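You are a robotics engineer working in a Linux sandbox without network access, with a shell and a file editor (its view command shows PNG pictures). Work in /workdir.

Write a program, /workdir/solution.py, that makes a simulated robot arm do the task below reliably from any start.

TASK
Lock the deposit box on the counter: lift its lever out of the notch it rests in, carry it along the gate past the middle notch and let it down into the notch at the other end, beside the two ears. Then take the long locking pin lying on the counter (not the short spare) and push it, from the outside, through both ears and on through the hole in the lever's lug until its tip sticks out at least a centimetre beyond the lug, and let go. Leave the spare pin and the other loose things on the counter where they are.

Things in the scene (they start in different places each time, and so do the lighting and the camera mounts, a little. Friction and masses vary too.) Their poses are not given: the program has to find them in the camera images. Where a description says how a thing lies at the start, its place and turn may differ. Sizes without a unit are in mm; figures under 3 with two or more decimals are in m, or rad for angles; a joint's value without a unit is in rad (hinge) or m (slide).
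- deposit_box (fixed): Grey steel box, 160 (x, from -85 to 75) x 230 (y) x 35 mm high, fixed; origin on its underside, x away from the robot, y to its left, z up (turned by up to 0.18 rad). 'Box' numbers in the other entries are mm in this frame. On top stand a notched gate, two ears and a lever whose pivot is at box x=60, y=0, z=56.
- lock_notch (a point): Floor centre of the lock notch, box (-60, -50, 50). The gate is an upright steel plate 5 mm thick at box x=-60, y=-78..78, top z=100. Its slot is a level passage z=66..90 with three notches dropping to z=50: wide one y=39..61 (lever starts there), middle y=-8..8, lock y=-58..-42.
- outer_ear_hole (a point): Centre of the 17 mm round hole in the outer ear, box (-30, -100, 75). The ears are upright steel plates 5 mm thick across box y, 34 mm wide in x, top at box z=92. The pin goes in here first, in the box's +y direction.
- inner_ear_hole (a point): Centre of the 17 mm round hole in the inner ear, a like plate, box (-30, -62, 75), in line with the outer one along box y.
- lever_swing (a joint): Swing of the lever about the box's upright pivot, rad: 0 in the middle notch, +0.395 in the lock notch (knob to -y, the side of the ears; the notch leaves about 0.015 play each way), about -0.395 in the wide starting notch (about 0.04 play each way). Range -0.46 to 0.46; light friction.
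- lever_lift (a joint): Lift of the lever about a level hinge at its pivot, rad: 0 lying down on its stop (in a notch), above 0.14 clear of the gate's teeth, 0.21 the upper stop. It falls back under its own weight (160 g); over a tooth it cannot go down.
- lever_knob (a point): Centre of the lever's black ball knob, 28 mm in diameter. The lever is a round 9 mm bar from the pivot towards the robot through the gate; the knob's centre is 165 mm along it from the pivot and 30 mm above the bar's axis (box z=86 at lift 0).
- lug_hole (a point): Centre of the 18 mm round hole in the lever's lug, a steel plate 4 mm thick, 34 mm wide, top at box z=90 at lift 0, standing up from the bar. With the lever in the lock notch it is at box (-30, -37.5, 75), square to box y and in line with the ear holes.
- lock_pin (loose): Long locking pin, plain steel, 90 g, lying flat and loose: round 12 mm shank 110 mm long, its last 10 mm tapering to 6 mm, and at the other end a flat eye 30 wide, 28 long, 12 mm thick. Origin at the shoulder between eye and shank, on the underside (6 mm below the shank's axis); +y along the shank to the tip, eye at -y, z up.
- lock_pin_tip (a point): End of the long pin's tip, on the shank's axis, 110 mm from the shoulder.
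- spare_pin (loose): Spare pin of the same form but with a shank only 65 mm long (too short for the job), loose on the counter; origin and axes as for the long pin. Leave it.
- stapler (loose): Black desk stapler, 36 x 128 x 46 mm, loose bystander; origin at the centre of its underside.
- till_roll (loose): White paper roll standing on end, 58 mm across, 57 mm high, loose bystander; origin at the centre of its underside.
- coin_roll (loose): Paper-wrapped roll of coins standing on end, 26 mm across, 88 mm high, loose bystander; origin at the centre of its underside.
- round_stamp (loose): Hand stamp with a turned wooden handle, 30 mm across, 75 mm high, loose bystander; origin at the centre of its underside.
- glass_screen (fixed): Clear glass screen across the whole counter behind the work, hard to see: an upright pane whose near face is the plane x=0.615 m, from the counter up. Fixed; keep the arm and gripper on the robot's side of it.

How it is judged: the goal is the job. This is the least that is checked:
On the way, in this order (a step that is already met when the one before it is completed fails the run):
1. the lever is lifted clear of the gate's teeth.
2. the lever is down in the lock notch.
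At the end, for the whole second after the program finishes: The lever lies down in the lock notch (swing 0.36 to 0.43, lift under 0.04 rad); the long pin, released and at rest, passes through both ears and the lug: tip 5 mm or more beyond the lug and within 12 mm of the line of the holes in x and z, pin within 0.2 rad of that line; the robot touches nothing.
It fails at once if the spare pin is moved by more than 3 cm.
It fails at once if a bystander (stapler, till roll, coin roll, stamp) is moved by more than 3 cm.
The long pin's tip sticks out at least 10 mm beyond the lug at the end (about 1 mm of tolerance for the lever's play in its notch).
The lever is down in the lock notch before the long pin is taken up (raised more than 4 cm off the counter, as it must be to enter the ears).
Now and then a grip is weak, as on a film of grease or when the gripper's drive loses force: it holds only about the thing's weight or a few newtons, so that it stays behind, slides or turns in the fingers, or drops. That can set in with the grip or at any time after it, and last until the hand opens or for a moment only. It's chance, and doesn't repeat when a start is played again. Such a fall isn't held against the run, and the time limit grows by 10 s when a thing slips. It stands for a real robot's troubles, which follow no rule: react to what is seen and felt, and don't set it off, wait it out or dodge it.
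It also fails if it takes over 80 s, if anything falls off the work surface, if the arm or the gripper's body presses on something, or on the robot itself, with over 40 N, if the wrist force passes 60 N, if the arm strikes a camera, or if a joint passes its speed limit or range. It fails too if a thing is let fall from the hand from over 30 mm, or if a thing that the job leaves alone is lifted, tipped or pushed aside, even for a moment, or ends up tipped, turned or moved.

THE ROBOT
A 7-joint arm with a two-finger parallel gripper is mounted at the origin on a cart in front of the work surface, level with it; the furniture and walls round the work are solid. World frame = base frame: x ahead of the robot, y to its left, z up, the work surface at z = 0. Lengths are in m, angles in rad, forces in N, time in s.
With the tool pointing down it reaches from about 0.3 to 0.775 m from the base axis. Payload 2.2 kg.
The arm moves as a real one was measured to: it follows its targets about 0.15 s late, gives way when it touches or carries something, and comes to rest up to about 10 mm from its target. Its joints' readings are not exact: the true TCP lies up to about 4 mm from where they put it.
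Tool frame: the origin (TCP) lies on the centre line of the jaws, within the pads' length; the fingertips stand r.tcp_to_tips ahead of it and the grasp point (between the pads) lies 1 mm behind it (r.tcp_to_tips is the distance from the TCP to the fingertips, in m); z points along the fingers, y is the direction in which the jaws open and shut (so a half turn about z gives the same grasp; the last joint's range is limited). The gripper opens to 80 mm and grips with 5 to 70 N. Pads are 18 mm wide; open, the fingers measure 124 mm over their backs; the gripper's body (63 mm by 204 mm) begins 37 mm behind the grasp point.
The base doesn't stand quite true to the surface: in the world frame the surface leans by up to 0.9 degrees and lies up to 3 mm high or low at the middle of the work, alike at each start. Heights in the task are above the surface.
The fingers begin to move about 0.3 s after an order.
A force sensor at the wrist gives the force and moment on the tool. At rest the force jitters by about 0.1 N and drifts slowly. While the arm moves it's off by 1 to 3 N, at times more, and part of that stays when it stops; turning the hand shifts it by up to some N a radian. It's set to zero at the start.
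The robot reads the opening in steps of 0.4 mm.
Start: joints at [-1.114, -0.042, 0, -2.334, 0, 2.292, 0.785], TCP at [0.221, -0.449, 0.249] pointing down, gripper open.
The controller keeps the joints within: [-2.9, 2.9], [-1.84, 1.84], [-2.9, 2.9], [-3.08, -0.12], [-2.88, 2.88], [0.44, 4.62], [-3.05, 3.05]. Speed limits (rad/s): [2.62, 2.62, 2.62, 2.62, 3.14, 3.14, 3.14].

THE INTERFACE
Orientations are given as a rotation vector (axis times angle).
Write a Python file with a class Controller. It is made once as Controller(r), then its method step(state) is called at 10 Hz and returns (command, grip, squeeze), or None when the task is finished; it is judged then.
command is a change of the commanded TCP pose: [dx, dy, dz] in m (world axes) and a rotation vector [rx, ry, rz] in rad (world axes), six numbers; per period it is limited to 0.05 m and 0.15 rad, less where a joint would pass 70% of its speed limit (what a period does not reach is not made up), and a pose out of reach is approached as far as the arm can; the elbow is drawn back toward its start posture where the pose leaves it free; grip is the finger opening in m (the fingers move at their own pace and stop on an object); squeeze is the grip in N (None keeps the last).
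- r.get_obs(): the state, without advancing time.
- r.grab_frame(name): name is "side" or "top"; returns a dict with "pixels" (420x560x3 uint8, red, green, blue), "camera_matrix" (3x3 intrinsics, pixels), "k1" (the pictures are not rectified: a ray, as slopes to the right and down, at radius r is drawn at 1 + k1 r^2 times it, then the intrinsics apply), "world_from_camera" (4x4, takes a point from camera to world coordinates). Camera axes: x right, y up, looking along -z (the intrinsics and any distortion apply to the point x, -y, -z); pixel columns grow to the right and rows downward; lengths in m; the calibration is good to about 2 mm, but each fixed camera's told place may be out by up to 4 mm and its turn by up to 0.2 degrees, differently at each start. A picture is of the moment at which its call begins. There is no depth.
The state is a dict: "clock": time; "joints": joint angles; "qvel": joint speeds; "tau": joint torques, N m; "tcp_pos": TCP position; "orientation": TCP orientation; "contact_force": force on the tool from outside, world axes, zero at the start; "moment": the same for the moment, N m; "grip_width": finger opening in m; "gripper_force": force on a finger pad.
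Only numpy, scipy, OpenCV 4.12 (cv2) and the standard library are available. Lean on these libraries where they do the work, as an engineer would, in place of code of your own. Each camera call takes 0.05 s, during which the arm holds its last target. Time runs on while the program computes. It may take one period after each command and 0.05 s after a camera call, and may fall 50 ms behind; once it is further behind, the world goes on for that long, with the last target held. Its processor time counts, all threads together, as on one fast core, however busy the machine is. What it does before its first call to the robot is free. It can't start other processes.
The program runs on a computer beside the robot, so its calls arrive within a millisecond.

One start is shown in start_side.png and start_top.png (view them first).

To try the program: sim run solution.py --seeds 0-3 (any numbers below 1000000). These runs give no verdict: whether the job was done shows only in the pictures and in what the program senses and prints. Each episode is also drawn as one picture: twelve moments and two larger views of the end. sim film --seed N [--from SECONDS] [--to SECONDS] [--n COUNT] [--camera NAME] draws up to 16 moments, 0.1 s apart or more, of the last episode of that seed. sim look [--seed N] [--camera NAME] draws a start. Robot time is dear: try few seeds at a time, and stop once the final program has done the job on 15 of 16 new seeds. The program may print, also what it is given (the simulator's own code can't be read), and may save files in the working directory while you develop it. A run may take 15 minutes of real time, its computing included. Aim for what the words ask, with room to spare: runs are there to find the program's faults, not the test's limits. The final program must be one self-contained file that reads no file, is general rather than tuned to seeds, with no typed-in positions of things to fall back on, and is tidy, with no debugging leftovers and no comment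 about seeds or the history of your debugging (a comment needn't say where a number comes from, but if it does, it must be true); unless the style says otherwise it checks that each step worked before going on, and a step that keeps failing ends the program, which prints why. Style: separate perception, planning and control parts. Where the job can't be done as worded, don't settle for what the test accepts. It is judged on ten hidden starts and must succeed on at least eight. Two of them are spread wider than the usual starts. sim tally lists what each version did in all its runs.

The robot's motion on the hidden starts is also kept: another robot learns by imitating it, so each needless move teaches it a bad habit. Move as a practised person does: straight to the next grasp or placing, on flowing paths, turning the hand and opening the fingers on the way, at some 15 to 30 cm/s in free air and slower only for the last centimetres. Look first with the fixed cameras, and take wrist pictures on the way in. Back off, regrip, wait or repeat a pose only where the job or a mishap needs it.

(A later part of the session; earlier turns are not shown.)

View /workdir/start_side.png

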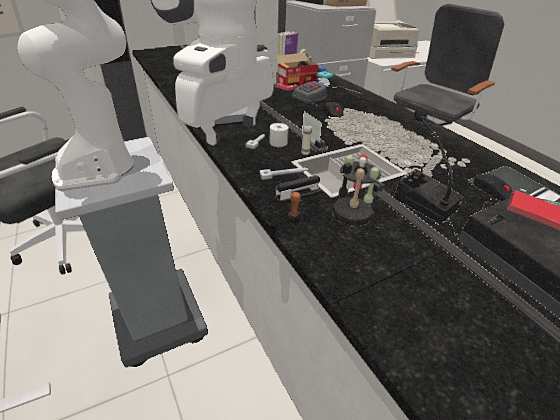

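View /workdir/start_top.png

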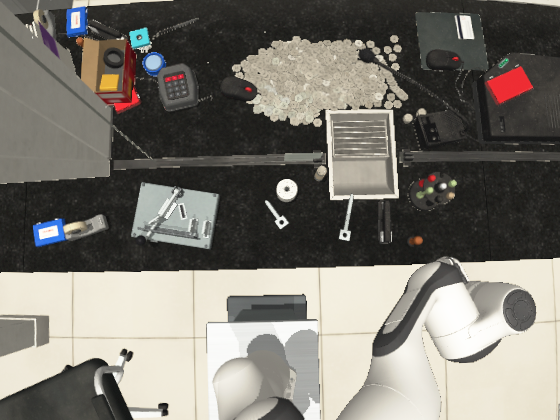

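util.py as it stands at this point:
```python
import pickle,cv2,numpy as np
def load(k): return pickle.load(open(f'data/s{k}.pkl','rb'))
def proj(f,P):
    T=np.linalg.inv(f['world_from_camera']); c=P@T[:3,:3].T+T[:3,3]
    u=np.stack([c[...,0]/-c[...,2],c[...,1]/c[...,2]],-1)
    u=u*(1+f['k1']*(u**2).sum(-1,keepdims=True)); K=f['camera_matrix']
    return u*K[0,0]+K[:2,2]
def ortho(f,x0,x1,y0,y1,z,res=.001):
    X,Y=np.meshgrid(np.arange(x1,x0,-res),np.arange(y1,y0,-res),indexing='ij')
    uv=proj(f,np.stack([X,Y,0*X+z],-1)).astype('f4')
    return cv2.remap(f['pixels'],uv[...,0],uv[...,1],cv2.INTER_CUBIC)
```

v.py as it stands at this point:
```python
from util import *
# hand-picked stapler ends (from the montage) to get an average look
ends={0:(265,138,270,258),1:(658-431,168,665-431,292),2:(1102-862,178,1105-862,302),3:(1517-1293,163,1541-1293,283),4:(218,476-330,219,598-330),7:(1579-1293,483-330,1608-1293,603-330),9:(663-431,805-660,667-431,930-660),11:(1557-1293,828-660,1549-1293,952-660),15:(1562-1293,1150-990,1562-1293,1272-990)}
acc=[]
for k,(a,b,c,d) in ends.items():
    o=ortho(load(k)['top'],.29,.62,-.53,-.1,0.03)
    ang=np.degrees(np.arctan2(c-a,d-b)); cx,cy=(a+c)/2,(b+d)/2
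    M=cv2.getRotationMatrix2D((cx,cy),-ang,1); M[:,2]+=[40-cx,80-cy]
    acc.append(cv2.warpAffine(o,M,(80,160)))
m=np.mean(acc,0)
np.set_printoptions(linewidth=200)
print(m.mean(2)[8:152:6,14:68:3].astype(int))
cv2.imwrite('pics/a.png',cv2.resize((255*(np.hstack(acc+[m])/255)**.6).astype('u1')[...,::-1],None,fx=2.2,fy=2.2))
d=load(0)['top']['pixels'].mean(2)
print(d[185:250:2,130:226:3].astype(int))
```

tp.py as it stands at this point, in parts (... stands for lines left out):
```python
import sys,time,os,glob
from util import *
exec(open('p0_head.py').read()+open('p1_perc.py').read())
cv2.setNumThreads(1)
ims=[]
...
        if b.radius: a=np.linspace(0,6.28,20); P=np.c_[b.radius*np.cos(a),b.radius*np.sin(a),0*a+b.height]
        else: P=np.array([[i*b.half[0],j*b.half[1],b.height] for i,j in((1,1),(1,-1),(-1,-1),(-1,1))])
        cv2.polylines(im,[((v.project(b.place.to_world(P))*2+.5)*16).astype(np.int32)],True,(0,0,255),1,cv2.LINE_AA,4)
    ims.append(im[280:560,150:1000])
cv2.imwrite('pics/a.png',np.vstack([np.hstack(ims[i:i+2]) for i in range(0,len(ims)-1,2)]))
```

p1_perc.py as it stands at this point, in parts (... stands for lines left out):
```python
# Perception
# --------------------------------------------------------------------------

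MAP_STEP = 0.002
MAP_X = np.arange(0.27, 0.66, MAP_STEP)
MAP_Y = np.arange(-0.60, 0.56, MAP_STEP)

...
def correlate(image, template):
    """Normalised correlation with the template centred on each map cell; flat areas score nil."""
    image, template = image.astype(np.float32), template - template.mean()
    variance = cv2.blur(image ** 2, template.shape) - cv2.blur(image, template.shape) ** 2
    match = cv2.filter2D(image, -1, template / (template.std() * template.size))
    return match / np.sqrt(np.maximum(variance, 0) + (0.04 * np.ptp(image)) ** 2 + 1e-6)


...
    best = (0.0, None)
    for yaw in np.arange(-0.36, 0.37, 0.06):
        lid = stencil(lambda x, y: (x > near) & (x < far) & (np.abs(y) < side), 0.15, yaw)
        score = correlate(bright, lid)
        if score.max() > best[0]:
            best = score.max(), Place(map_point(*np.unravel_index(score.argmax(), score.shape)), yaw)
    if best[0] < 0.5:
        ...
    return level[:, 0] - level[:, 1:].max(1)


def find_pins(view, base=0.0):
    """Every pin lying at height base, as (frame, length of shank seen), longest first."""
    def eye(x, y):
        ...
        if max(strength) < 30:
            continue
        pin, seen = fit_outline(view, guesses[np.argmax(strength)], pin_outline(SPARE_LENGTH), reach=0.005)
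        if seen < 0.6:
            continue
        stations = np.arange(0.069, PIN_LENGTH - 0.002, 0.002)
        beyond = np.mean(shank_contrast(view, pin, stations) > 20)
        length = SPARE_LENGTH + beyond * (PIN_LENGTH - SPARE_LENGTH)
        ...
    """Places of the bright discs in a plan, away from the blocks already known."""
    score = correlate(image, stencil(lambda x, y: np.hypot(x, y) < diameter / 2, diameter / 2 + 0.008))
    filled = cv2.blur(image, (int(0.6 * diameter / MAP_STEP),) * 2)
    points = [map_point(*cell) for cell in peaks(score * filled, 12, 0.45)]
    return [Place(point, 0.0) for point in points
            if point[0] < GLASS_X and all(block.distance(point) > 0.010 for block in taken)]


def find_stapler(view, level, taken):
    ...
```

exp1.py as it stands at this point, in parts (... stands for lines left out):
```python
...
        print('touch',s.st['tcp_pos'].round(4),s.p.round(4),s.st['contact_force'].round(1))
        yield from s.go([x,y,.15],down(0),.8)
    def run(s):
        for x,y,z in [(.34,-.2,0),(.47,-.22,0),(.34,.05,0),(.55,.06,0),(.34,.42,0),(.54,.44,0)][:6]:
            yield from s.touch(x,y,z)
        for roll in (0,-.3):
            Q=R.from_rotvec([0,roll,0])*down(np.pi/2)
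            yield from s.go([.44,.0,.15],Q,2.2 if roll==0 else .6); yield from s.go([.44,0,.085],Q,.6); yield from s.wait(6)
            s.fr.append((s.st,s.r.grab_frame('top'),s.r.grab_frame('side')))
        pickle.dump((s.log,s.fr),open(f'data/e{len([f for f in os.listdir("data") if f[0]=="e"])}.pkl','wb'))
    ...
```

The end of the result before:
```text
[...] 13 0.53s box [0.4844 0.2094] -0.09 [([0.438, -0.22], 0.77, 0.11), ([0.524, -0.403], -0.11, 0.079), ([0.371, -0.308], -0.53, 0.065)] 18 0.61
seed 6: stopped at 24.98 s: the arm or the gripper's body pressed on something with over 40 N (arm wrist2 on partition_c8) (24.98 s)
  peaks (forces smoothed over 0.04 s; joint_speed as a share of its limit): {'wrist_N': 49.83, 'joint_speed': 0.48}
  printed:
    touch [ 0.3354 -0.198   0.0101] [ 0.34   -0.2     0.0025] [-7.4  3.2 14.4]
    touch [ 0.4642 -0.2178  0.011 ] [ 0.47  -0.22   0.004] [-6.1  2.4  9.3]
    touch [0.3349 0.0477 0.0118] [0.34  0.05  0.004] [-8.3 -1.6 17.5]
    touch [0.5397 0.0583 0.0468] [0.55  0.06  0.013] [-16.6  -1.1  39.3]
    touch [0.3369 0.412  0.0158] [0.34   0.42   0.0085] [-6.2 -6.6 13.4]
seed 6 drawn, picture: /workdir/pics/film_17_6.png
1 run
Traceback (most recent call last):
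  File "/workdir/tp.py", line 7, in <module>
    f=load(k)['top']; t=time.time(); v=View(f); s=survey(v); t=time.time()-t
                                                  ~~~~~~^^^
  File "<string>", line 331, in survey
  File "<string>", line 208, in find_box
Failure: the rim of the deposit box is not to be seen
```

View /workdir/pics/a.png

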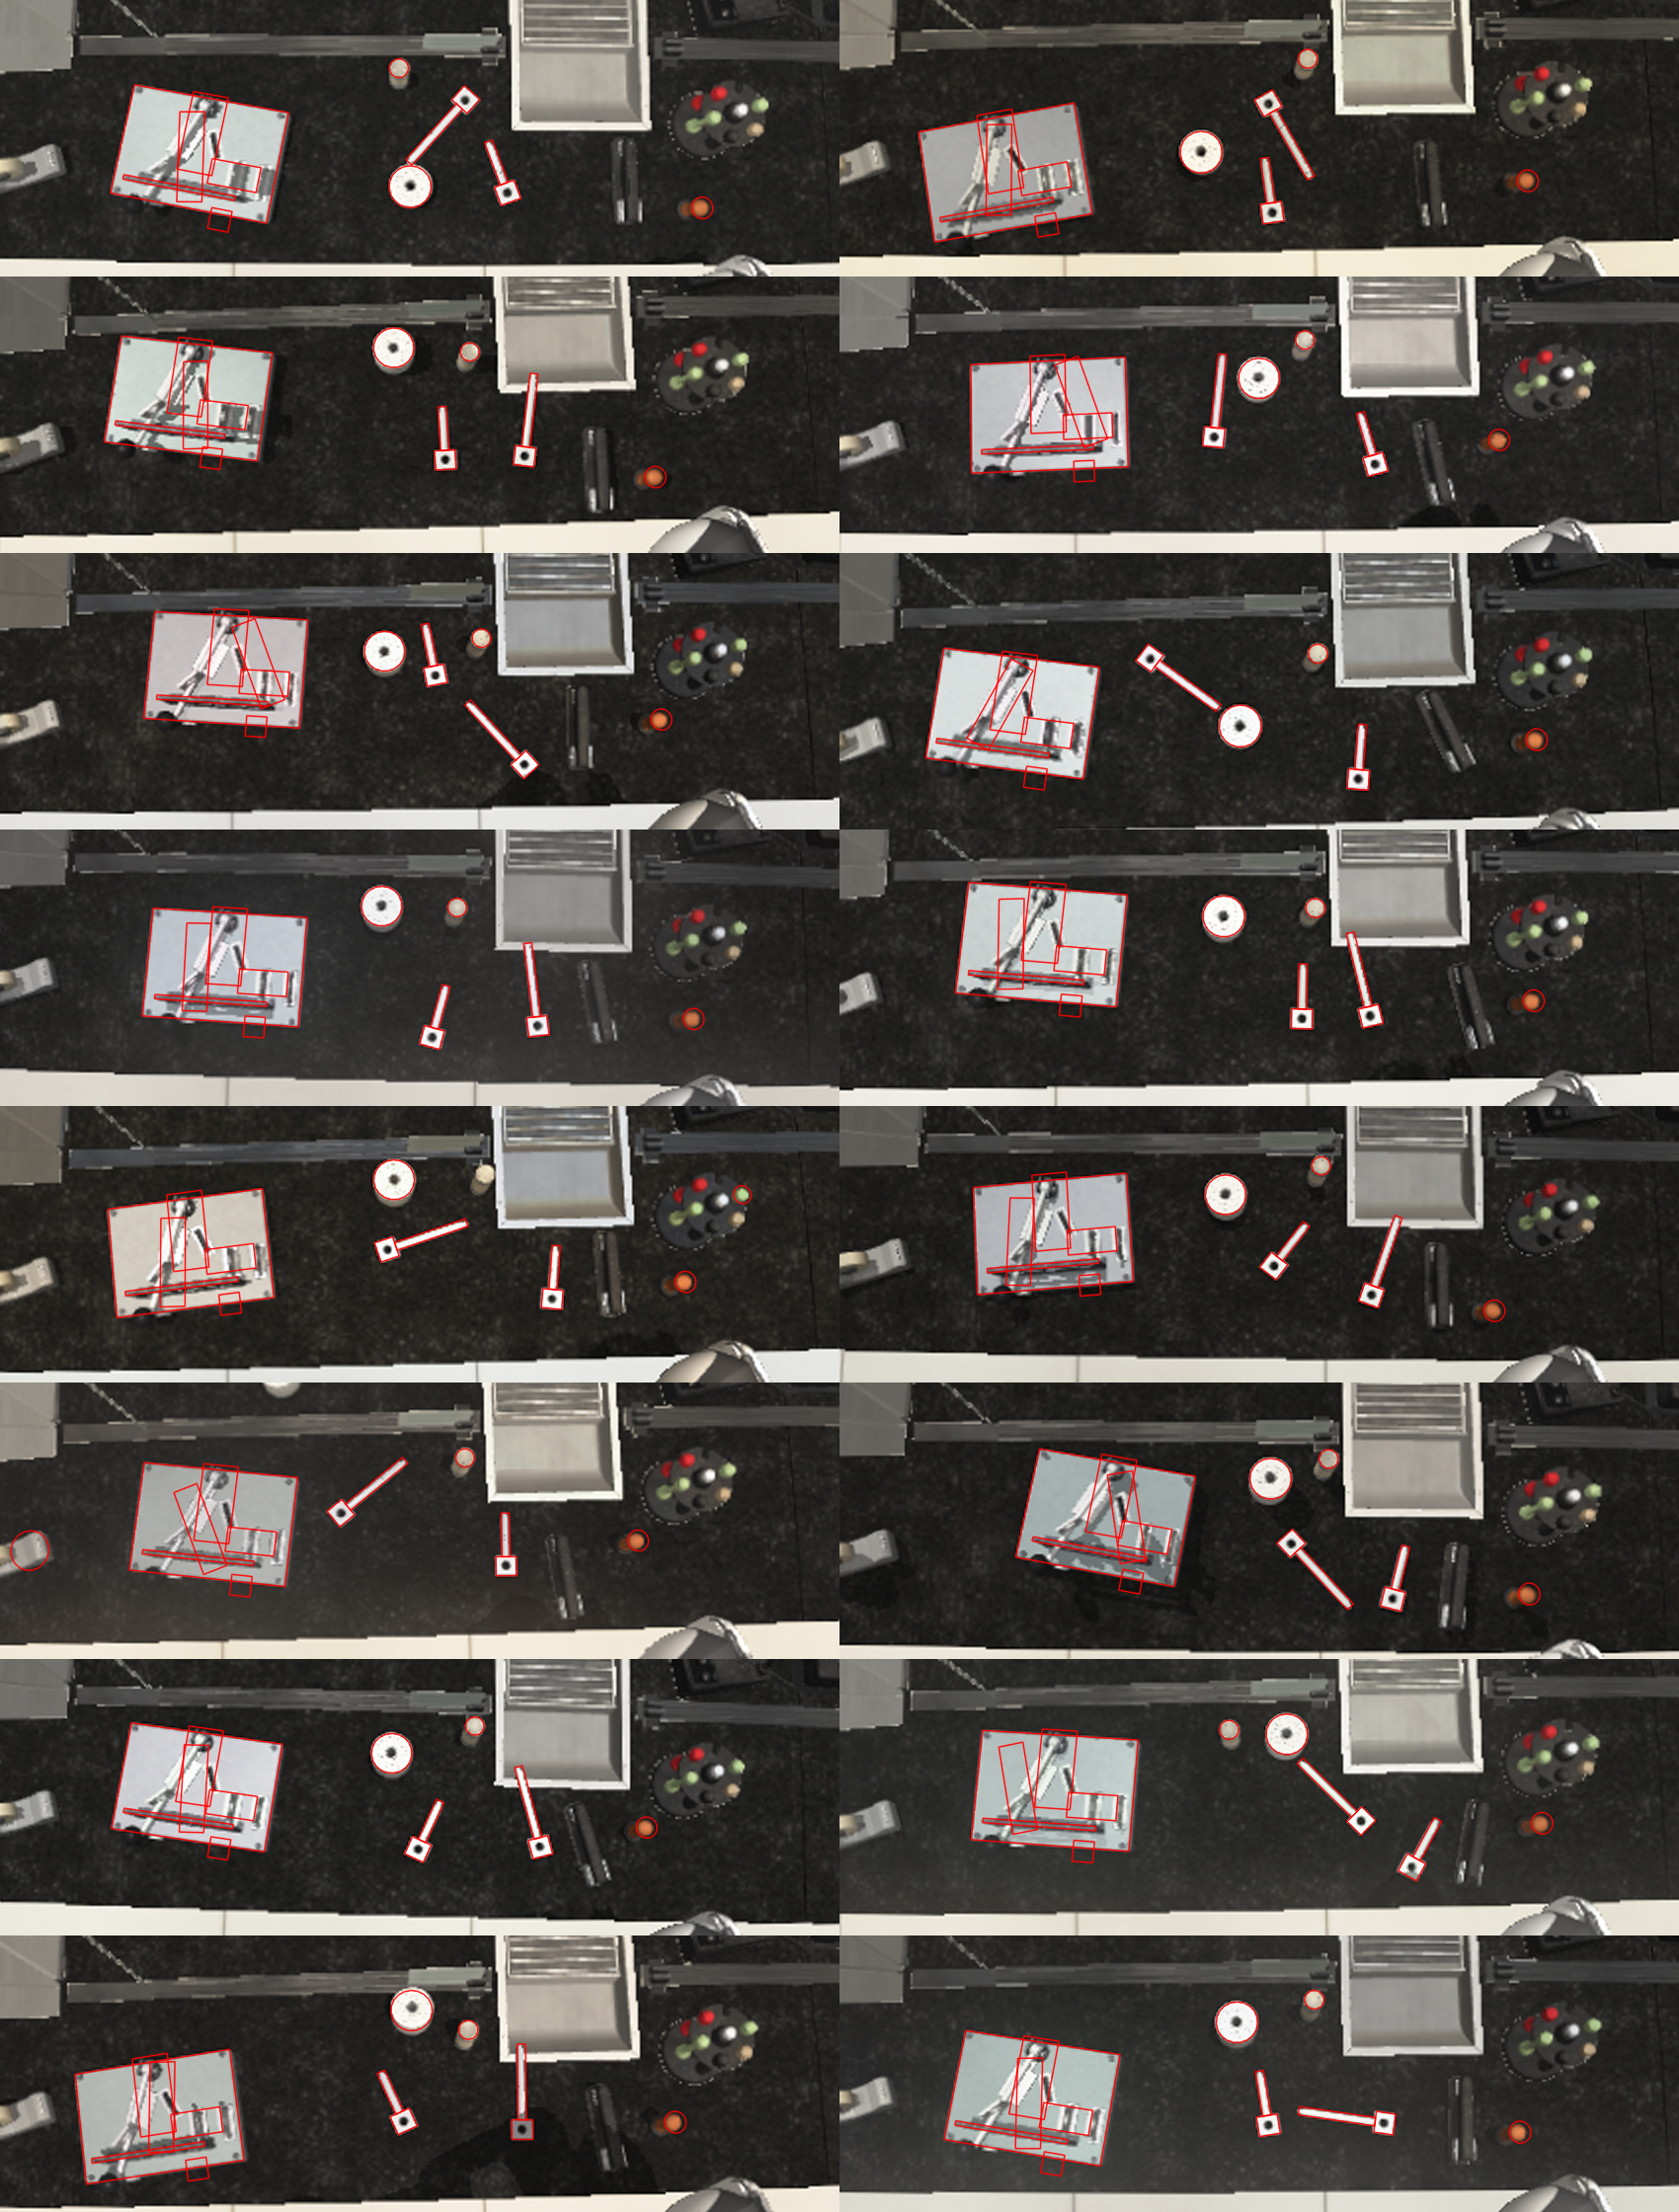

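```bash
cd /workdir; python3 - <<'E'
s=open('p1_perc.py').read()
s=s.replace('''    variance = cv2.blur(image ** 2, template.shape) - cv2.blur(image, template.shape) ** 2
    match = cv2.filter2D(image, -1, template / (template.std() * template.size))
''','''    border = {"borderType": cv2.BORDER_REPLICATE}
    variance = cv2.blur(image ** 2, template.shape, **border) - cv2.blur(image, template.shape, **border) ** 2
    match = cv2.filter2D(image, -1, template / (template.std() * template.size), **border)
''')
s=s.replace('''        score = correlate(bright, lid)
''','''        score = correlate(bright, lid) * (MAP_X[:, None] < GLASS_X - 0.05)
''')
s=s.replace('''        if seen < 0.6:
            continue
''','''        if seen < 0.6 or eye_contrast(view, pin) < 25:
            continue
''').replace('''def find_pins''','''def eye_contrast(view, pin):
    """How much brighter than its hole the eye is, all the way round."""
    centre = np.array([-EYE_LENGTH / 2, 0.0, 2 * PIN_RADIUS])
    ring = [centre + 0.0115 * heading(yaw) for yaw in np.arange(8) * np.pi / 4]
    level = view.sample(pin.to_world([centre] + ring))
    return level[1:].min() - level[0]


def find_pins''')
s=s.replace('''    points = [map_point(*cell) for cell in peaks(score * filled, 12, 0.45)]
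    return [Place(point, 0.0) for point in points
            if point[0] < GLASS_X and all(block.distance(point) > 0.010 for block in taken)]
''','''    points = [map_point(*cell) for cell in peaks(score * filled, 20, 0.5)]
    return [Place(point, 0.0) for point in points
            if COUNTER_EDGE_X < point[0] < GLASS_X and all(block.distance(point) > 0.010 for block in taken)]
''').replace("MAP_STEP = 0.002","MAP_STEP = 0.002\nCOUNTER_EDGE_X = 0.31")
open('p1_perc.py','w').write(s)
s=open('exp1.py').read()
s=s.replace("[(.34,-.2,0),(.47,-.22,0),(.34,.05,0),(.55,.06,0),(.34,.42,0),(.54,.44,0)][:6]","[(.34,-.2,0),(.55,.02,0),(.34,.03,0)]").replace('[.44,.0,.15]','[.42,.03,.15]').replace('[.44,0,.085]','[.42,0.03,.085]')
open('exp1.py','w').write(s)
E
sed -i 's/    ims.append(im\[280:560,150:1000\])/    ims.append(cv2.resize(im[280:560,150:1000],None,fx=.8,fy=.8,interpolation=cv2.INTER_AREA))/' tp.py
OMP_NUM_THREADS=1 python3 tp.py 0 16; sim run exp1.py --seeds 1
cat > v.py <<'E'
from util import *
from scipy.spatial.transform import Rotation as R
np.set_printoptions(precision=1,suppress=True,linewidth=200)
log,fr=pickle.load(open('data/e0.pkl','rb'))
for st,p,q in log[:100]+log[-50:]:
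    print('%.2f'%st['clock'],p*1000,(st['tcp_pos']-p)*1000,(R.from_rotvec(st['orientation'])*R.from_rotvec(q).inv()).as_rotvec()*1000,st['contact_force'],round(st['grip_width']*1000,1))
cv2.imwrite('pics/b.png',np.vstack([np.hstack([cv2.resize(t['pixels'][130:330,130:360,::-1],None,fx=3,fy=3,interpolation=cv2.INTER_CUBIC),cv2.resize(s['pixels'][30:230,130:360,::-1],None,fx=3,fy=3,interpolation=cv2.INTER_CUBIC)]) for _,t,s in fr]))
E
python3 v.py
```

View /workdir/pics/a.png

View /workdir/pics/b.png

```text
0 0.59s box [0.4653 0.2422] -0.179 [([0.532, -0.13], 2.41, 0.108), ([0.42, -0.194], 0.35, 0.065)] 22 0.75
1 0.56s box [0.4216 0.2746] 0.161 [([0.499, -0.111], -2.65, 0.11), ([0.368, -0.104], 0.12, 0.065)] 20 0.76
2 0.59s box [0.5078 0.2515] -0.149 [([0.417, -0.241], -0.16, 0.097), ([0.416, -0.122], 0.03, 0.065)] 23 0.75
3 0.54s box [0.4775 0.2206] 0.03 [([0.453, -0.021], -0.11, 0.11), ([0.409, -0.251], 0.26, 0.065)] 19 0.78
4 0.54s box [0.5137 0.1952] -0.079 [([0.372, -0.231], 0.72, 0.11), ([0.511, -0.109], 0.18, 0.065)] 19 0.78
5 0.51s box [0.472  0.2588] -0.156 [([0.535, 0.053], -2.23, 0.11), ([0.372, -0.231], -0.12, 0.065)] 16 0.75
6 0.55s box [0.4654 0.1877] -0.044 [([0.399, -0.27], 0.13, 0.108), ([0.379, -0.12], -0.25, 0.065)] 16 0.71
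7 0.50s box [0.5097 0.209 ] -0.099 [([0.41, -0.255], 0.21, 0.094), ([0.408, -0.16], -0.04, 0.065)] 17 0.75
8 0.55s box [0.473  0.2431] 0.102 [([0.472, -0.056], -1.27, 0.11), ([0.402, -0.284], -0.13, 0.065)] 17 0.75
9 0.59s box [0.4881 0.2288] 0.097 [([0.412, -0.244], -0.34, 0.106), ([0.452, -0.105], -0.65, 0.065)] 19 0.73
10 0.58s box [0.4771 0.1986] -0.13 [([0.494, 0.003], -0.91, 0.11), ([0.414, -0.228], -0.02, 0.065)] 20 0.75
11 0.59s box [0.4889 0.1346] -0.171 [([0.441, -0.139], -2.39, 0.11), ([0.385, -0.279], -0.25, 0.065)] 22 0.75
12 0.55s box [0.4855 0.2345] -0.121 [([0.419, -0.268], 0.27, 0.097), ([0.411, -0.097], -0.41, 0.065)] 17 0.78
13 0.59s box [0.4844 0.2094] -0.09 [([0.438, -0.22], 0.77, 0.11), ([0.371, -0.308], -0.53, 0.065)] 19 0.73
14 0.58s box [0.4301 0.2917] 0.132 [([0.41, -0.229], -0.03, 0.099), ([0.425, -0.053], 0.41, 0.065)] 21 0.65
15 0.56s box [0.4404 0.2409] -0.165 [([0.399, -0.247], 1.42, 0.11), ([0.409, -0.093], 0.15, 0.065)] 17 0.7
seed 1: ran (21.6 s)
  peaks (forces smoothed over 0.04 s; joint_speed as a share of its limit): {'wrist_N': 16.31, 'joint_speed': 0.54}
  printed:
    touch [ 0.3354 -0.198   0.0101] [ 0.34   -0.2     0.0025] [-5.4  4.9 14.4]
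    touch [0.543  0.0179 0.0132] [0.55   0.02   0.0055] [-6.7  0.9 13.2]
    touch [0.335  0.0277 0.0117] [0.34  0.03  0.004] [-4.5  1.3 11.3]
seed 1 drawn, picture: /workdir/pics/film_18_1.png
1 run
0.00 [ 220.  -447.7  248.3] [0. 0. 0.] [0. 0. 0.] [0. 0. 0.] 80.5
0.10 [ 222.  -443.5  246.7] [-2.  -4.2  1.7] [  0.    0.  -18.8] [ 0.2 -0.   0.2] 80.5
0.20 [ 227.7 -431.9  242.1] [ -7.2 -14.5   5.3] [  2.1   1.3 -68.7] [-0.7 -0.6  0.7] 80.5
0.30 [ 236.2 -414.2  235. ] [-12.  -25.5   7.8] [  11.     7.1 -123.4] [-1.1 -1.   1. ] 80.5
0.40 [ 247.1 -391.8  226.1] [-14.1 -33.9   8.5] [  24.2   17.5 -168.4] [-0.1 -1.4  1.7] 74.5
0.50 [ 259.6 -365.9  215.9] [-14.4 -39.8   8.9] [  30.7   26.2 -202.3] [-0.1  1.4  1.3] 64.6
0.60 [ 273.1 -338.1  204.8] [-14.5 -42.8   9.5] [  31.5   33.3 -224.8] [0.2 0.5 0.1] 54.8
0.70 [ 286.9 -309.6  193.5] [-14.9 -43.4  10.2] [  28.5   38.7 -236.1] [ 1.3  0.3 -2. ] 45.0
0.80 [ 300.4 -281.7  182.4] [-15.  -41.6  10.5] [  24.8   40.5 -237.3] [ 0.1 -0.3  0.3] 34.8
0.90 [ 312.9 -255.9  172.2] [-14.6 -38.   10.1] [  20.8   40.  -227.8] [ 0.6  1.7 -0.4] 24.9
1.00 [ 323.8 -233.5  163.3] [-13.6 -32.8   8.8] [  16.9   38.3 -207.6] [1.  0.9 1.5] 14.7
1.10 [ 332.4 -215.8  156.3] [-12.  -26.    7.4] [  12.6   35.5 -176.5] [-1.   2.  -0.5] 4.9
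1.20 [ 338.  -204.2  151.7] [ -9.6 -17.6   6.2] [   7.7   31.7 -134.7] [ 1.   2.3 -1.3] 0.8
1.30 [ 340. -200.  150.] [-6.2 -7.4  4.2] [  3.4  27.7 -82. ] [0.5 2.5 1.3] 0.4
1.40 [ 340.  -200.   145.6] [-3.4 -0.1  6.8] [  1.   24.2 -39.3] [ 1.5  2.7 -0.3] 0.4
1.50 [ 340.  -200.   133.8] [-2.9  1.6 17.1] [ -0.5  21.  -21.2] [0.7 1.4 0.4] 0.4
1.60 [ 340.  -200.   116.8] [-3.7  1.8 28.8] [  0.1  17.1 -16.4] [-0.   2.8 -0.1] 0.4
1.70 [ 340.  -200.    96.6] [-5.   2.7 37.1] [  4.4  13.2 -17.4] [-0.4  1.1  0.4] 0.4
1.80 [ 340.  -200.    75.4] [-6.4  3.2 40.8] [ 8.2 11.8 -9.5] [-0.5  2.8  2.1] 0.4
1.90 [ 340.  -200.    55.2] [-8.   3.2 40.1] [10.7 11.6 -1. ] [1.  2.2 1.6] 0.4
2.00 [ 340.  -200.    38.2] [-9.5  3.7 35.4] [12.8 12.1  2.5] [ 0.3  1.9 -1.1] 0.4
2.10 [ 340.  -200.    26.4] [-9.3  3.9 27.4] [15.3 12.   3.3] [ 0.5  2.  -0.5] 0.4
2.20 [ 340. -200.   22.] [-8.2  3.6 15.6] [17.5 12.1  2.9] [ 1.5  2.6 -1.9] 0.4
2.30 [ 340. -200.   22.] [-6.8  3.1  4.6] [18.7 12.6  2.4] [ 1.6  2.  -0.8] 0.4
2.40 [ 340. -200.   22.] [-5.1  2.3  0.2] [18.1 12.2  3. ] [ 0.7  1.3 -0.1] 0.4
2.50 [ 340. -200.   22.] [-3.7  1.5  0.3] [15.9 11.   4.3] [ 0.9  1.8 -0.1] 0.4
2.60 [ 340. -200.   22.] [-3.1  1.3  0.5] [14.7 10.5  5.1] [ 0.6  1.6 -0.2] 0.4
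2.70 [ 340. -200.   22.] [-3.2  1.2  0.4] [14.1 10.9  5.4] [0.4 1.7 0.1] 0.4
2.80 [ 340.  -200.    20.5] [-3.2  1.1  1.9] [13.6 11.3  5.7] [0.5 1.6 0.1] 0.4
2.90 [ 340. -200.   19.] [-3.3  1.   3.4] [13.  11.8  6. ] [ 0.4  1.7 -0.3] 0.4
3.00 [ 340.  -200.    17.5] [-3.4  1.   4.9] [12.2 12.4  6.5] [0.1 1.7 0.2] 0.4
3.10 [ 340. -200.   16.] [-3.5  1.   6.2] [11.4 13.   7.1] [0.3 1.7 0.2] 0.4
3.20 [ 340.  -200.    14.5] [-3.7  1.1  6.9] [10.9 13.3  7.7] [ 1.1  1.8 -0.3] 0.4
3.30 [ 340. -200.   13.] [-4.1  1.4  7. ] [10.7 13.5  8.1] [ 0.4  1.5 -0. ] 0.4
3.40 [ 340.  -200.    11.5] [-4.5  1.7  6.9] [10.7 13.5  8.3] [0.7 1.5 0.3] 0.4
3.50 [ 340. -200.   10.] [-4.8  1.9  6.9] [10.5 13.4  8.5] [ 0.4  1.9 -0.2] 0.4
3.60 [ 340.  -200.     8.5] [-4.9  1.9  6.9] [10.3 13.2  8.7] [ 0.7  1.7 -0.6] 0.4
3.70 [ 340. -200.    7.] [-4.8  1.9  7. ] [10.1 13.2  9. ] [ 0.6  1.4 -0.3] 0.4
3.80 [ 340.  -200.     5.5] [-4.8  1.9  7.1] [10.  13.3  8.5] [ 1.1  1.6 -0. ] 0.4
3.90 [ 340. -200.    4.] [-4.7  2.   7.1] [10.2 13.3  7.4] [ 0.1  1.8 -0.1] 0.4
4.00 [ 340.  -200.     2.5] [-4.7  2.   7.6] [10.  12.9  6.2] [-4.2  4.3 10.5] 0.4
4.10 [ 340.  -200.     2.5] [-4.7  2.   7.6] [ 9.7 13.2  5. ] [-4.6  4.6 12.1] 0.4
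4.20 [ 340.  -200.     2.5] [-4.6  2.   7.6] [ 9.5 13.4  3.7] [-4.9  4.6 13.5] 0.4
4.30 [ 340.  -200.     2.5] [-4.6  2.   7.6] [ 9.4 13.4  2.3] [-5.4  4.9 14.4] 0.4
4.40 [ 340.  -200.     8.8] [-4.6  2.   1.2] [ 9.4 13.5  0.8] [-5.5  4.8 14.9] 0.4
4.50 [ 340.  -200.    25.5] [ -4.5   1.9 -15.3] [ 9.4 13.  -1.3] [-1.7  3.7  2.9] 0.4
4.60 [ 340.  -200.    49.2] [ -1.9  -0.  -36.1] [ 5.2  6.  -4.9] [ 1.4  1.5 -0.9] 0.4
4.70 [ 340.  -200.    76.2] [  4.   -4.3 -51.4] [-5.1 -8.6 -7.2] [ 1.3  0.  -2.8] 0.4
4.80 [ 340.  -200.   103.3] [ 10.5  -7.5 -56.2] [-11.2 -13.9  -8.1] [ 0.7  1.2 -0.3] 0.4
4.90 [ 340. -200.  127.] [ 14.8  -8.8 -49.9] [-13.9 -15.   -8.3] [ 1.1  1.5 -0.2] 0.4
5.00 [ 340.  -200.   143.7] [ 14.6  -8.6 -35.7] [-15.2 -14.   -8.3] [0.1 0.4 2.2] 0.4
5.10 [ 340. -200.  150.] [ 11.3  -7.3 -16.9] [-16.2 -12.5  -8.3] [0.7 2.2 1.2] 0.4
5.20 [ 342.7 -197.2  150. ] [ 4.2 -8.2 -1.8] [-17.2 -11.3  -8.2] [-0.1  1.6  1.8] 0.4
5.30 [ 350.2 -189.3  150. ] [ -6.  -13.4   2.4] [-17.5 -10.   -6.4] [-0.3  0.8  1.1] 0.4
5.40 [ 361.8 -177.1  150. ] [-16.  -20.5   1.5] [-15.8  -8.    3.8] [-0.2 -0.2 -0.6] 0.4
5.50 [ 376.8 -161.4  150. ] [-24.6 -25.8   1.4] [-15.3  -8.5  13.9] [-0.6 -0.  -0.1] 0.4
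5.60 [ 394.4 -143.   150. ] [-29.5 -28.8   2.7] [-17.9 -12.9  20.7] [ 0.2  2.2 -0.9] 0.4
5.70 [ 413.9 -122.6  150. ] [-31.9 -30.5   4.3] [-20.3 -19.9  24.7] [-0.5  1.  -1.1] 0.4
5.80 [ 434.5 -101.   150. ] [-33.7 -31.3   5.3] [-18.9 -26.2  25.6] [ 0.8  1.8 -0.3] 0.4
5.90 [455.5 -79.  150. ] [-34.8 -31.1   5.8] [-13.3 -30.9  23.8] [-0.7  2.3 -0.4] 0.4
6.00 [476.1 -57.4 150. ] [-34.8 -29.8   6.2] [ -4.6 -34.5  20.4] [-1.1 -0.1  1. ] 0.4
6.10 [495.6 -37.  150. ] [-33.8 -27.7   6.5] [  1.5 -36.   18.7] [0.4 2.4 0.6] 0.4
6.20 [513.2 -18.6 150. ] [-31.8 -25.    6.5] [  5.5 -36.1  17.5] [0.2 3.2 0.8] 0.4
6.30 [528.2  -2.9 150. ] [-28.6 -21.5   6.1] [  8.7 -35.   16.1] [ 1.7  1.7 -0.8] 0.4
6.40 [539.8   9.3 150. ] [-24.1 -17.    5.4] [ 11.6 -33.1  14.5] [1.3 3.6 0.9] 0.4
6.50 [547.3  17.2 150. ] [-18.1 -10.8   4.4] [ 14.6 -30.3  13.1] [ 1.4  1.3 -0.7] 0.4
6.60 [550.  20. 150.] [-10.8  -3.3   3.3] [ 17.6 -26.8  11.7] [ 1.   2.7 -0.6] 0.4
6.70 [550.   20.  145.6] [-4.9  1.5  6.3] [ 19.  -22.7   9.7] [0.2 1.  0.7] 0.4
6.80 [550.   20.  133.8] [-3.   1.4 15.4] [ 18.7 -18.5   7.5] [ 0.5  2.3 -0.5] 0.4
6.90 [550.   20.  116.8] [-5.1 -0.5 25.8] [16.7 -6.7  5.8] [0.7 1.3 0.4] 0.4
7.00 [550.   20.   96.6] [-8.5 -1.5 33.8] [14.4 11.1  5. ] [-0.2  1.2  0.7] 0.4
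7.10 [550.   20.   75.4] [-10.2  -1.4  37.2] [14.  19.   4.6] [-0.   2.4  1.2] 0.4
7.20 [550.   20.   55.2] [-11.5  -1.1  35.5] [14.6 22.6  4.2] [-0.8  2.5 -0.9] 0.4
7.30 [550.   20.   38.2] [-12.   -1.1  30.2] [15.6 24.3  3.7] [ 0.2 -0.2 -1.3] 0.4
7.40 [550.   20.   26.4] [-11.6  -1.1  22.1] [16.4 24.7  3.1] [ 0.2  0.5 -0.5] 0.4
7.50 [550.  20.  22.] [-10.5  -1.1  11.2] [16.7 24.2  2.8] [0.6 0.9 0.2] 0.4
7.60 [550.  20.  22.] [-8.9 -0.9  2.2] [16.3 22.8  3. ] [ 0.6  1.6 -1.2] 0.4
7.70 [550.  20.  22.] [-7.1 -0.9 -0.1] [14.2 20.8  4.1] [ 0.6  1.2 -0.5] 0.4
7.80 [550.  20.  22.] [-5.2 -0.9  0.8] [12.  17.5  5.2] [0.4 1.4 1.1] 0.4
7.90 [550.  20.  22.] [-4.5 -1.   1.1] [10.  16.2  6.1] [0.6 1.6 0.1] 0.4
8.00 [550.  20.  22.] [-4.6 -1.2  0.9] [ 8.1 16.4  6.7] [0.5 1.8 0.4] 0.4
8.10 [550.   20.   20.5] [-4.7 -1.5  2.3] [ 6.2 16.6  7.3] [0.5 1.6 0.3] 0.4
8.20 [550.  20.  19.] [-4.7 -1.7  3.7] [ 4.2 16.8  8. ] [ 0.8  2.  -0.2] 0.4
8.30 [550.   20.   17.5] [-4.8 -1.9  5. ] [ 2.1 17.   8.8] [0.4 1.8 0.4] 0.4
8.40 [550.  20.  16.] [-5.1 -2.1  6.1] [ 0.1 17.7  9.6] [1.  1.6 0.5] 0.4
8.50 [550.   20.   14.5] [-5.5 -2.2  6.5] [-1.6 19.  10.3] [1.  1.7 0. ] 0.4
8.60 [550.  20.  13.] [-6.  -2.3  6.4] [-2.4 19.3  9.9] [ 0.3  2.2 -0.3] 0.4
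8.70 [550.   20.   11.5] [-6.3 -2.3  6.2] [-2.6 19.3  8.6] [ 0.5  1.6 -0.2] 0.4
8.80 [550.  20.  10.] [-6.6 -2.2  6.1] [-2.7 19.1  6.9] [ 0.6  1.5 -0.3] 0.4
8.90 [550.   20.    8.5] [-6.9 -2.2  6.2] [-2.8 19.   5.2] [ 0.4  1.5 -0.2] 0.4
9.00 [550.  20.   7.] [-7.  -2.1  6.4] [-2.9 18.8  3.6] [0.5 1.4 0.2] 0.4
9.10 [550.   20.    5.5] [-6.9 -2.1  7.7] [-3.1 18.7  2. ] [-4.7  1.6  9.8] 0.4
9.20 [550.   20.    5.5] [-7.  -2.1  7.7] [-3.3 18.9  0.5] [-5.5  1.  12.3] 0.4
9.30 [550.   20.    5.5] [-7.  -2.1  7.7] [-3.5 18.9 -1. ] [-6.1  1.  13.3] 0.4
9.40 [550.   20.    5.5] [-7.  -2.1  7.7] [-3.7 19.  -2.4] [-6.7  0.9 13.2] 0.4
9.50 [550.   20.   11.7] [-6.9 -2.1  1.5] [-3.9 18.9 -3.6] [-6.5  1.1 11.4] 0.4
9.60 [550.   20.   28.1] [ -6.8  -2.1 -14.6] [-3.6 18.6 -4.7] [-1.5  1.5  1.6] 0.4
9.70 [550.   20.   51.2] [ -2.8  -1.7 -34.4] [-2.4 10.1 -6.9] [ 0.8  1.3 -1. ] 0.4
9.80 [550.   20.   77.8] [  4.6  -1.8 -47.6] [ -1.5 -11.   -7.9] [0.9 0.6 0.8] 0.4
9.90 [550.   20.  104.3] [ 11.   -2.7 -50. ] [ -4.  -22.5  -8.6] [ 0.7  0.7 -1.2] 0.4
15.20 [344.1  30.  150. ] [-1.6 -1.6  0.9] [ -7.1 -13.3 -68. ] [ 0.2  1.1 -1. ] 0.4
15.30 [347.  30. 150.] [-4.7 -1.6  0.8] [ -7.  -12.9 -96.5] [ 0.1  2.2 -0.4] 0.4
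15.40 [350.5  30.  150. ] [-7.7 -1.5  1.1] [  -6.7  -13.9 -123.3] [1.  1.5 0.3] 0.4
15.50 [354.6  30.  150. ] [-9.4 -1.5  2.1] [  -5.7  -16.6 -147.9] [ 0.6  2.1 -0.2] 0.4
15.60 [359.1  30.  150. ] [-10.2  -2.    2.9] [  -3.4  -18.8 -170.3] [-0.3  1.6 -0.1] 0.4
15.70 [364.  30. 150.] [-10.8  -2.2   3.3] [  -0.   -19.5 -189.1] [-0.1  0.9 -1.1] 0.4
15.80 [369.2  30.  150. ] [-11.3  -1.9   3.3] [   3.7  -19.2 -204.1] [ 0.5  2.1 -1.2] 0.4
15.90 [374.6  30.  150. ] [-11.6  -1.3   3.2] [   7.   -18.9 -215.3] [ 0.4  2.  -1.1] 0.4
16.00 [380.  30. 150.] [-11.6  -1.    3.2] [   9.2  -19.1 -222.3] [0.9 1.1 0.4] 0.4
16.10 [385.4  30.  150. ] [-11.5  -1.    3.1] [  10.6  -19.7 -225.6] [-1.2  1.6 -0.8] 0.4
16.20 [390.8  30.  150. ] [-11.3  -0.9   3.1] [  11.7  -20.5 -225.3] [-1.3  3.2  0.1] 0.4
16.30 [396.  30. 150.] [-10.9  -0.8   3. ] [  12.7  -21.6 -221.5] [-0.2  3.9  0.2] 0.4
16.40 [400.9  30.  150. ] [-10.3  -0.7   2.9] [  13.5  -22.7 -214.2] [-0.3  3.4  0.3] 0.4
16.50 [405.4  30.  150. ] [-9.6 -0.7  2.7] [  13.8  -23.7 -203.2] [-0.9  2.3 -0.3] 0.4
16.60 [409.5  30.  150. ] [-8.9 -0.7  2.5] [  13.5  -23.6 -188.7] [-0.8  2.8 -0.7] 0.4
16.70 [413.  30. 150.] [-8.  -0.7  2.4] [  12.9  -23.4 -170.6] [-0.5  3.1 -0.2] 0.4
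16.80 [415.9  30.  150. ] [-7.  -0.8  2.3] [  12.1  -22.9 -149.1] [-0.7  3.1 -0.1] 0.4
16.90 [418.1  30.  150. ] [-5.8 -0.8  2.1] [  11.2  -22.4 -124.2] [-0.2  2.5 -0.2] 0.4
17.00 [419.5  30.  150. ] [-4.6 -0.8  1.9] [ 10.4 -21.8 -95.9] [-0.9  2.9  0.8] 0.4
17.10 [420.  30. 150.] [-3.1 -0.7  1.7] [  9.6 -21.1 -64.3] [-1.2  3.2 -0.1] 0.4
17.20 [420.   30.  145.2] [-2.1 -0.7  6.2] [  9.  -20.4 -39.1] [-0.9  3.  -0.3] 0.4
17.30 [420.   30.  133.1] [-2.6 -0.8 16.5] [  8.2 -16.5 -27. ] [-0.9  2.7  0.4] 0.4
17.40 [420.   30.  117.5] [-5.1 -1.1 26.3] [  6.2  -2.9 -21.3] [-1.3  1.9 -0. ] 0.4
17.50 [420.   30.  101.9] [-7.2 -1.7 31. ] [  3.2   9.3 -17.8] [-0.8  3.3  0.4] 0.4
17.60 [420.   30.   89.8] [-8.1 -2.4 27.5] [ -0.4  14.2 -14.8] [-1.9  2.9  0.6] 0.4
17.70 [420.  30.  85.] [-9.  -3.3 16. ] [ -4.1  17.3 -12.1] [-0.6  4.3 -1.4] 0.4
17.80 [420.  30.  85.] [-8.4 -3.8  4.1] [ -6.9  19.  -10.4] [-1.4  2.8 -1.4] 0.4
17.90 [420.  30.  85.] [-6.3 -3.7 -0.6] [-8.1 18.6 -9.4] [-0.7  3.2 -0.8] 0.4
18.00 [420.  30.  85.] [-4.2 -3.3 -0.2] [-8.  15.8 -8.7] [-1.   3.   0.1] 0.4
18.10 [420.  30.  85.] [-3.2 -2.9  0.3] [-7.8 14.1 -8.1] [-0.7  2.9 -0. ] 0.4
18.20 [420.  30.  85.] [-3.2 -2.7  0.3] [-7.7 14.  -7.7] [-1.   2.8  0.2] 0.4
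18.30 [420.  30.  85.] [-3.3 -2.6  0.3] [-7.7 14.  -7.3] [-1.1  2.9 -0. ] 0.4
18.50 [420.   30.   89.8] [-3.3 -2.3 -4.5] [-7.5 36.2 -6.7] [-1.5  2.7  0.2] 0.4
18.60 [420.   30.  101.9] [ -1.5  -2.1 -15.8] [-6.7 83.6 -6.8] [-2.   2.9 -0.5] 0.4
18.70 [420.   30.  117.5] [  3.2  -1.7 -27.5] [ -3.9 124.4  -6.8] [-0.5  2.  -0.4] 0.4
18.80 [420.   30.  133.1] [  7.3  -1.  -33.4] [  0.7 141.8  -4.1] [-0.7  2.8 -0.3] 0.4
18.90 [420.   30.  145.2] [  9.1   0.3 -30.4] [  1.6 129.9   3. ] [-0.9  1.9  1.2] 0.4
19.00 [420.  30. 150.] [  8.    1.1 -19.1] [ 0.6 88.4  6.3] [-2.   3.7 -0.2] 0.4
19.10 [420.   30.  145.2] [ 4.4  0.4 -2.8] [ 0.1 46.4  6.4] [-1.9  3.3  0.6] 0.4
19.20 [420.   30.  133.1] [ 0.2 -0.9 12.8] [-0.5 29.2  5.5] [-2.3  2.4  1.2] 0.4
19.30 [420.   30.  117.5] [-3.3 -1.9 24.7] [-3.7 24.2  5.7] [-1.7  1.7  0. ] 0.4
19.40 [420.   30.  101.9] [-5.8 -1.3 31.2] [-10.2  20.9   8. ] [-0.5  2.   0.6] 0.4
19.50 [420.   30.   89.8] [-8.8 -2.2 28.9] [-10.1  18.6   6.2] [-1.6  3.9  0.6] 0.4
19.60 [420.  30.  85.] [-10.8  -4.8  17.8] [-3.8 21.   0.1] [-2.5  1.8  0.3] 0.4
19.70 [420.  30.  85.] [-9.9 -5.6  5.3] [-1.9 23.6 -2.2] [-2.6  1.  -0.4] 0.4
19.80 [420.  30.  85.] [-7.  -3.5 -0.8] [-4.8 23.1  4.7] [-0.4  2.  -0.7] 0.4
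19.90 [420.  30.  85.] [-4.7 -1.9 -1.4] [-6.7 20.8  9. ] [-1.6  3.2 -0.6] 0.4
20.00 [420.  30.  85.] [-3.6 -2.  -1. ] [-5.2 18.9  2.9] [-1.9  3.  -0. ] 0.4
20.10 [420.  30.  85.] [-3.  -2.7 -0.8] [-3.9 18.2 -4.9] [-1.9  3.  -0.6] 0.4
20.20 [420.  30.  85.] [-2.3 -3.5 -0.6] [-4.  17.3 -8.5] [-1.6  3.3  0.4] 0.4
```

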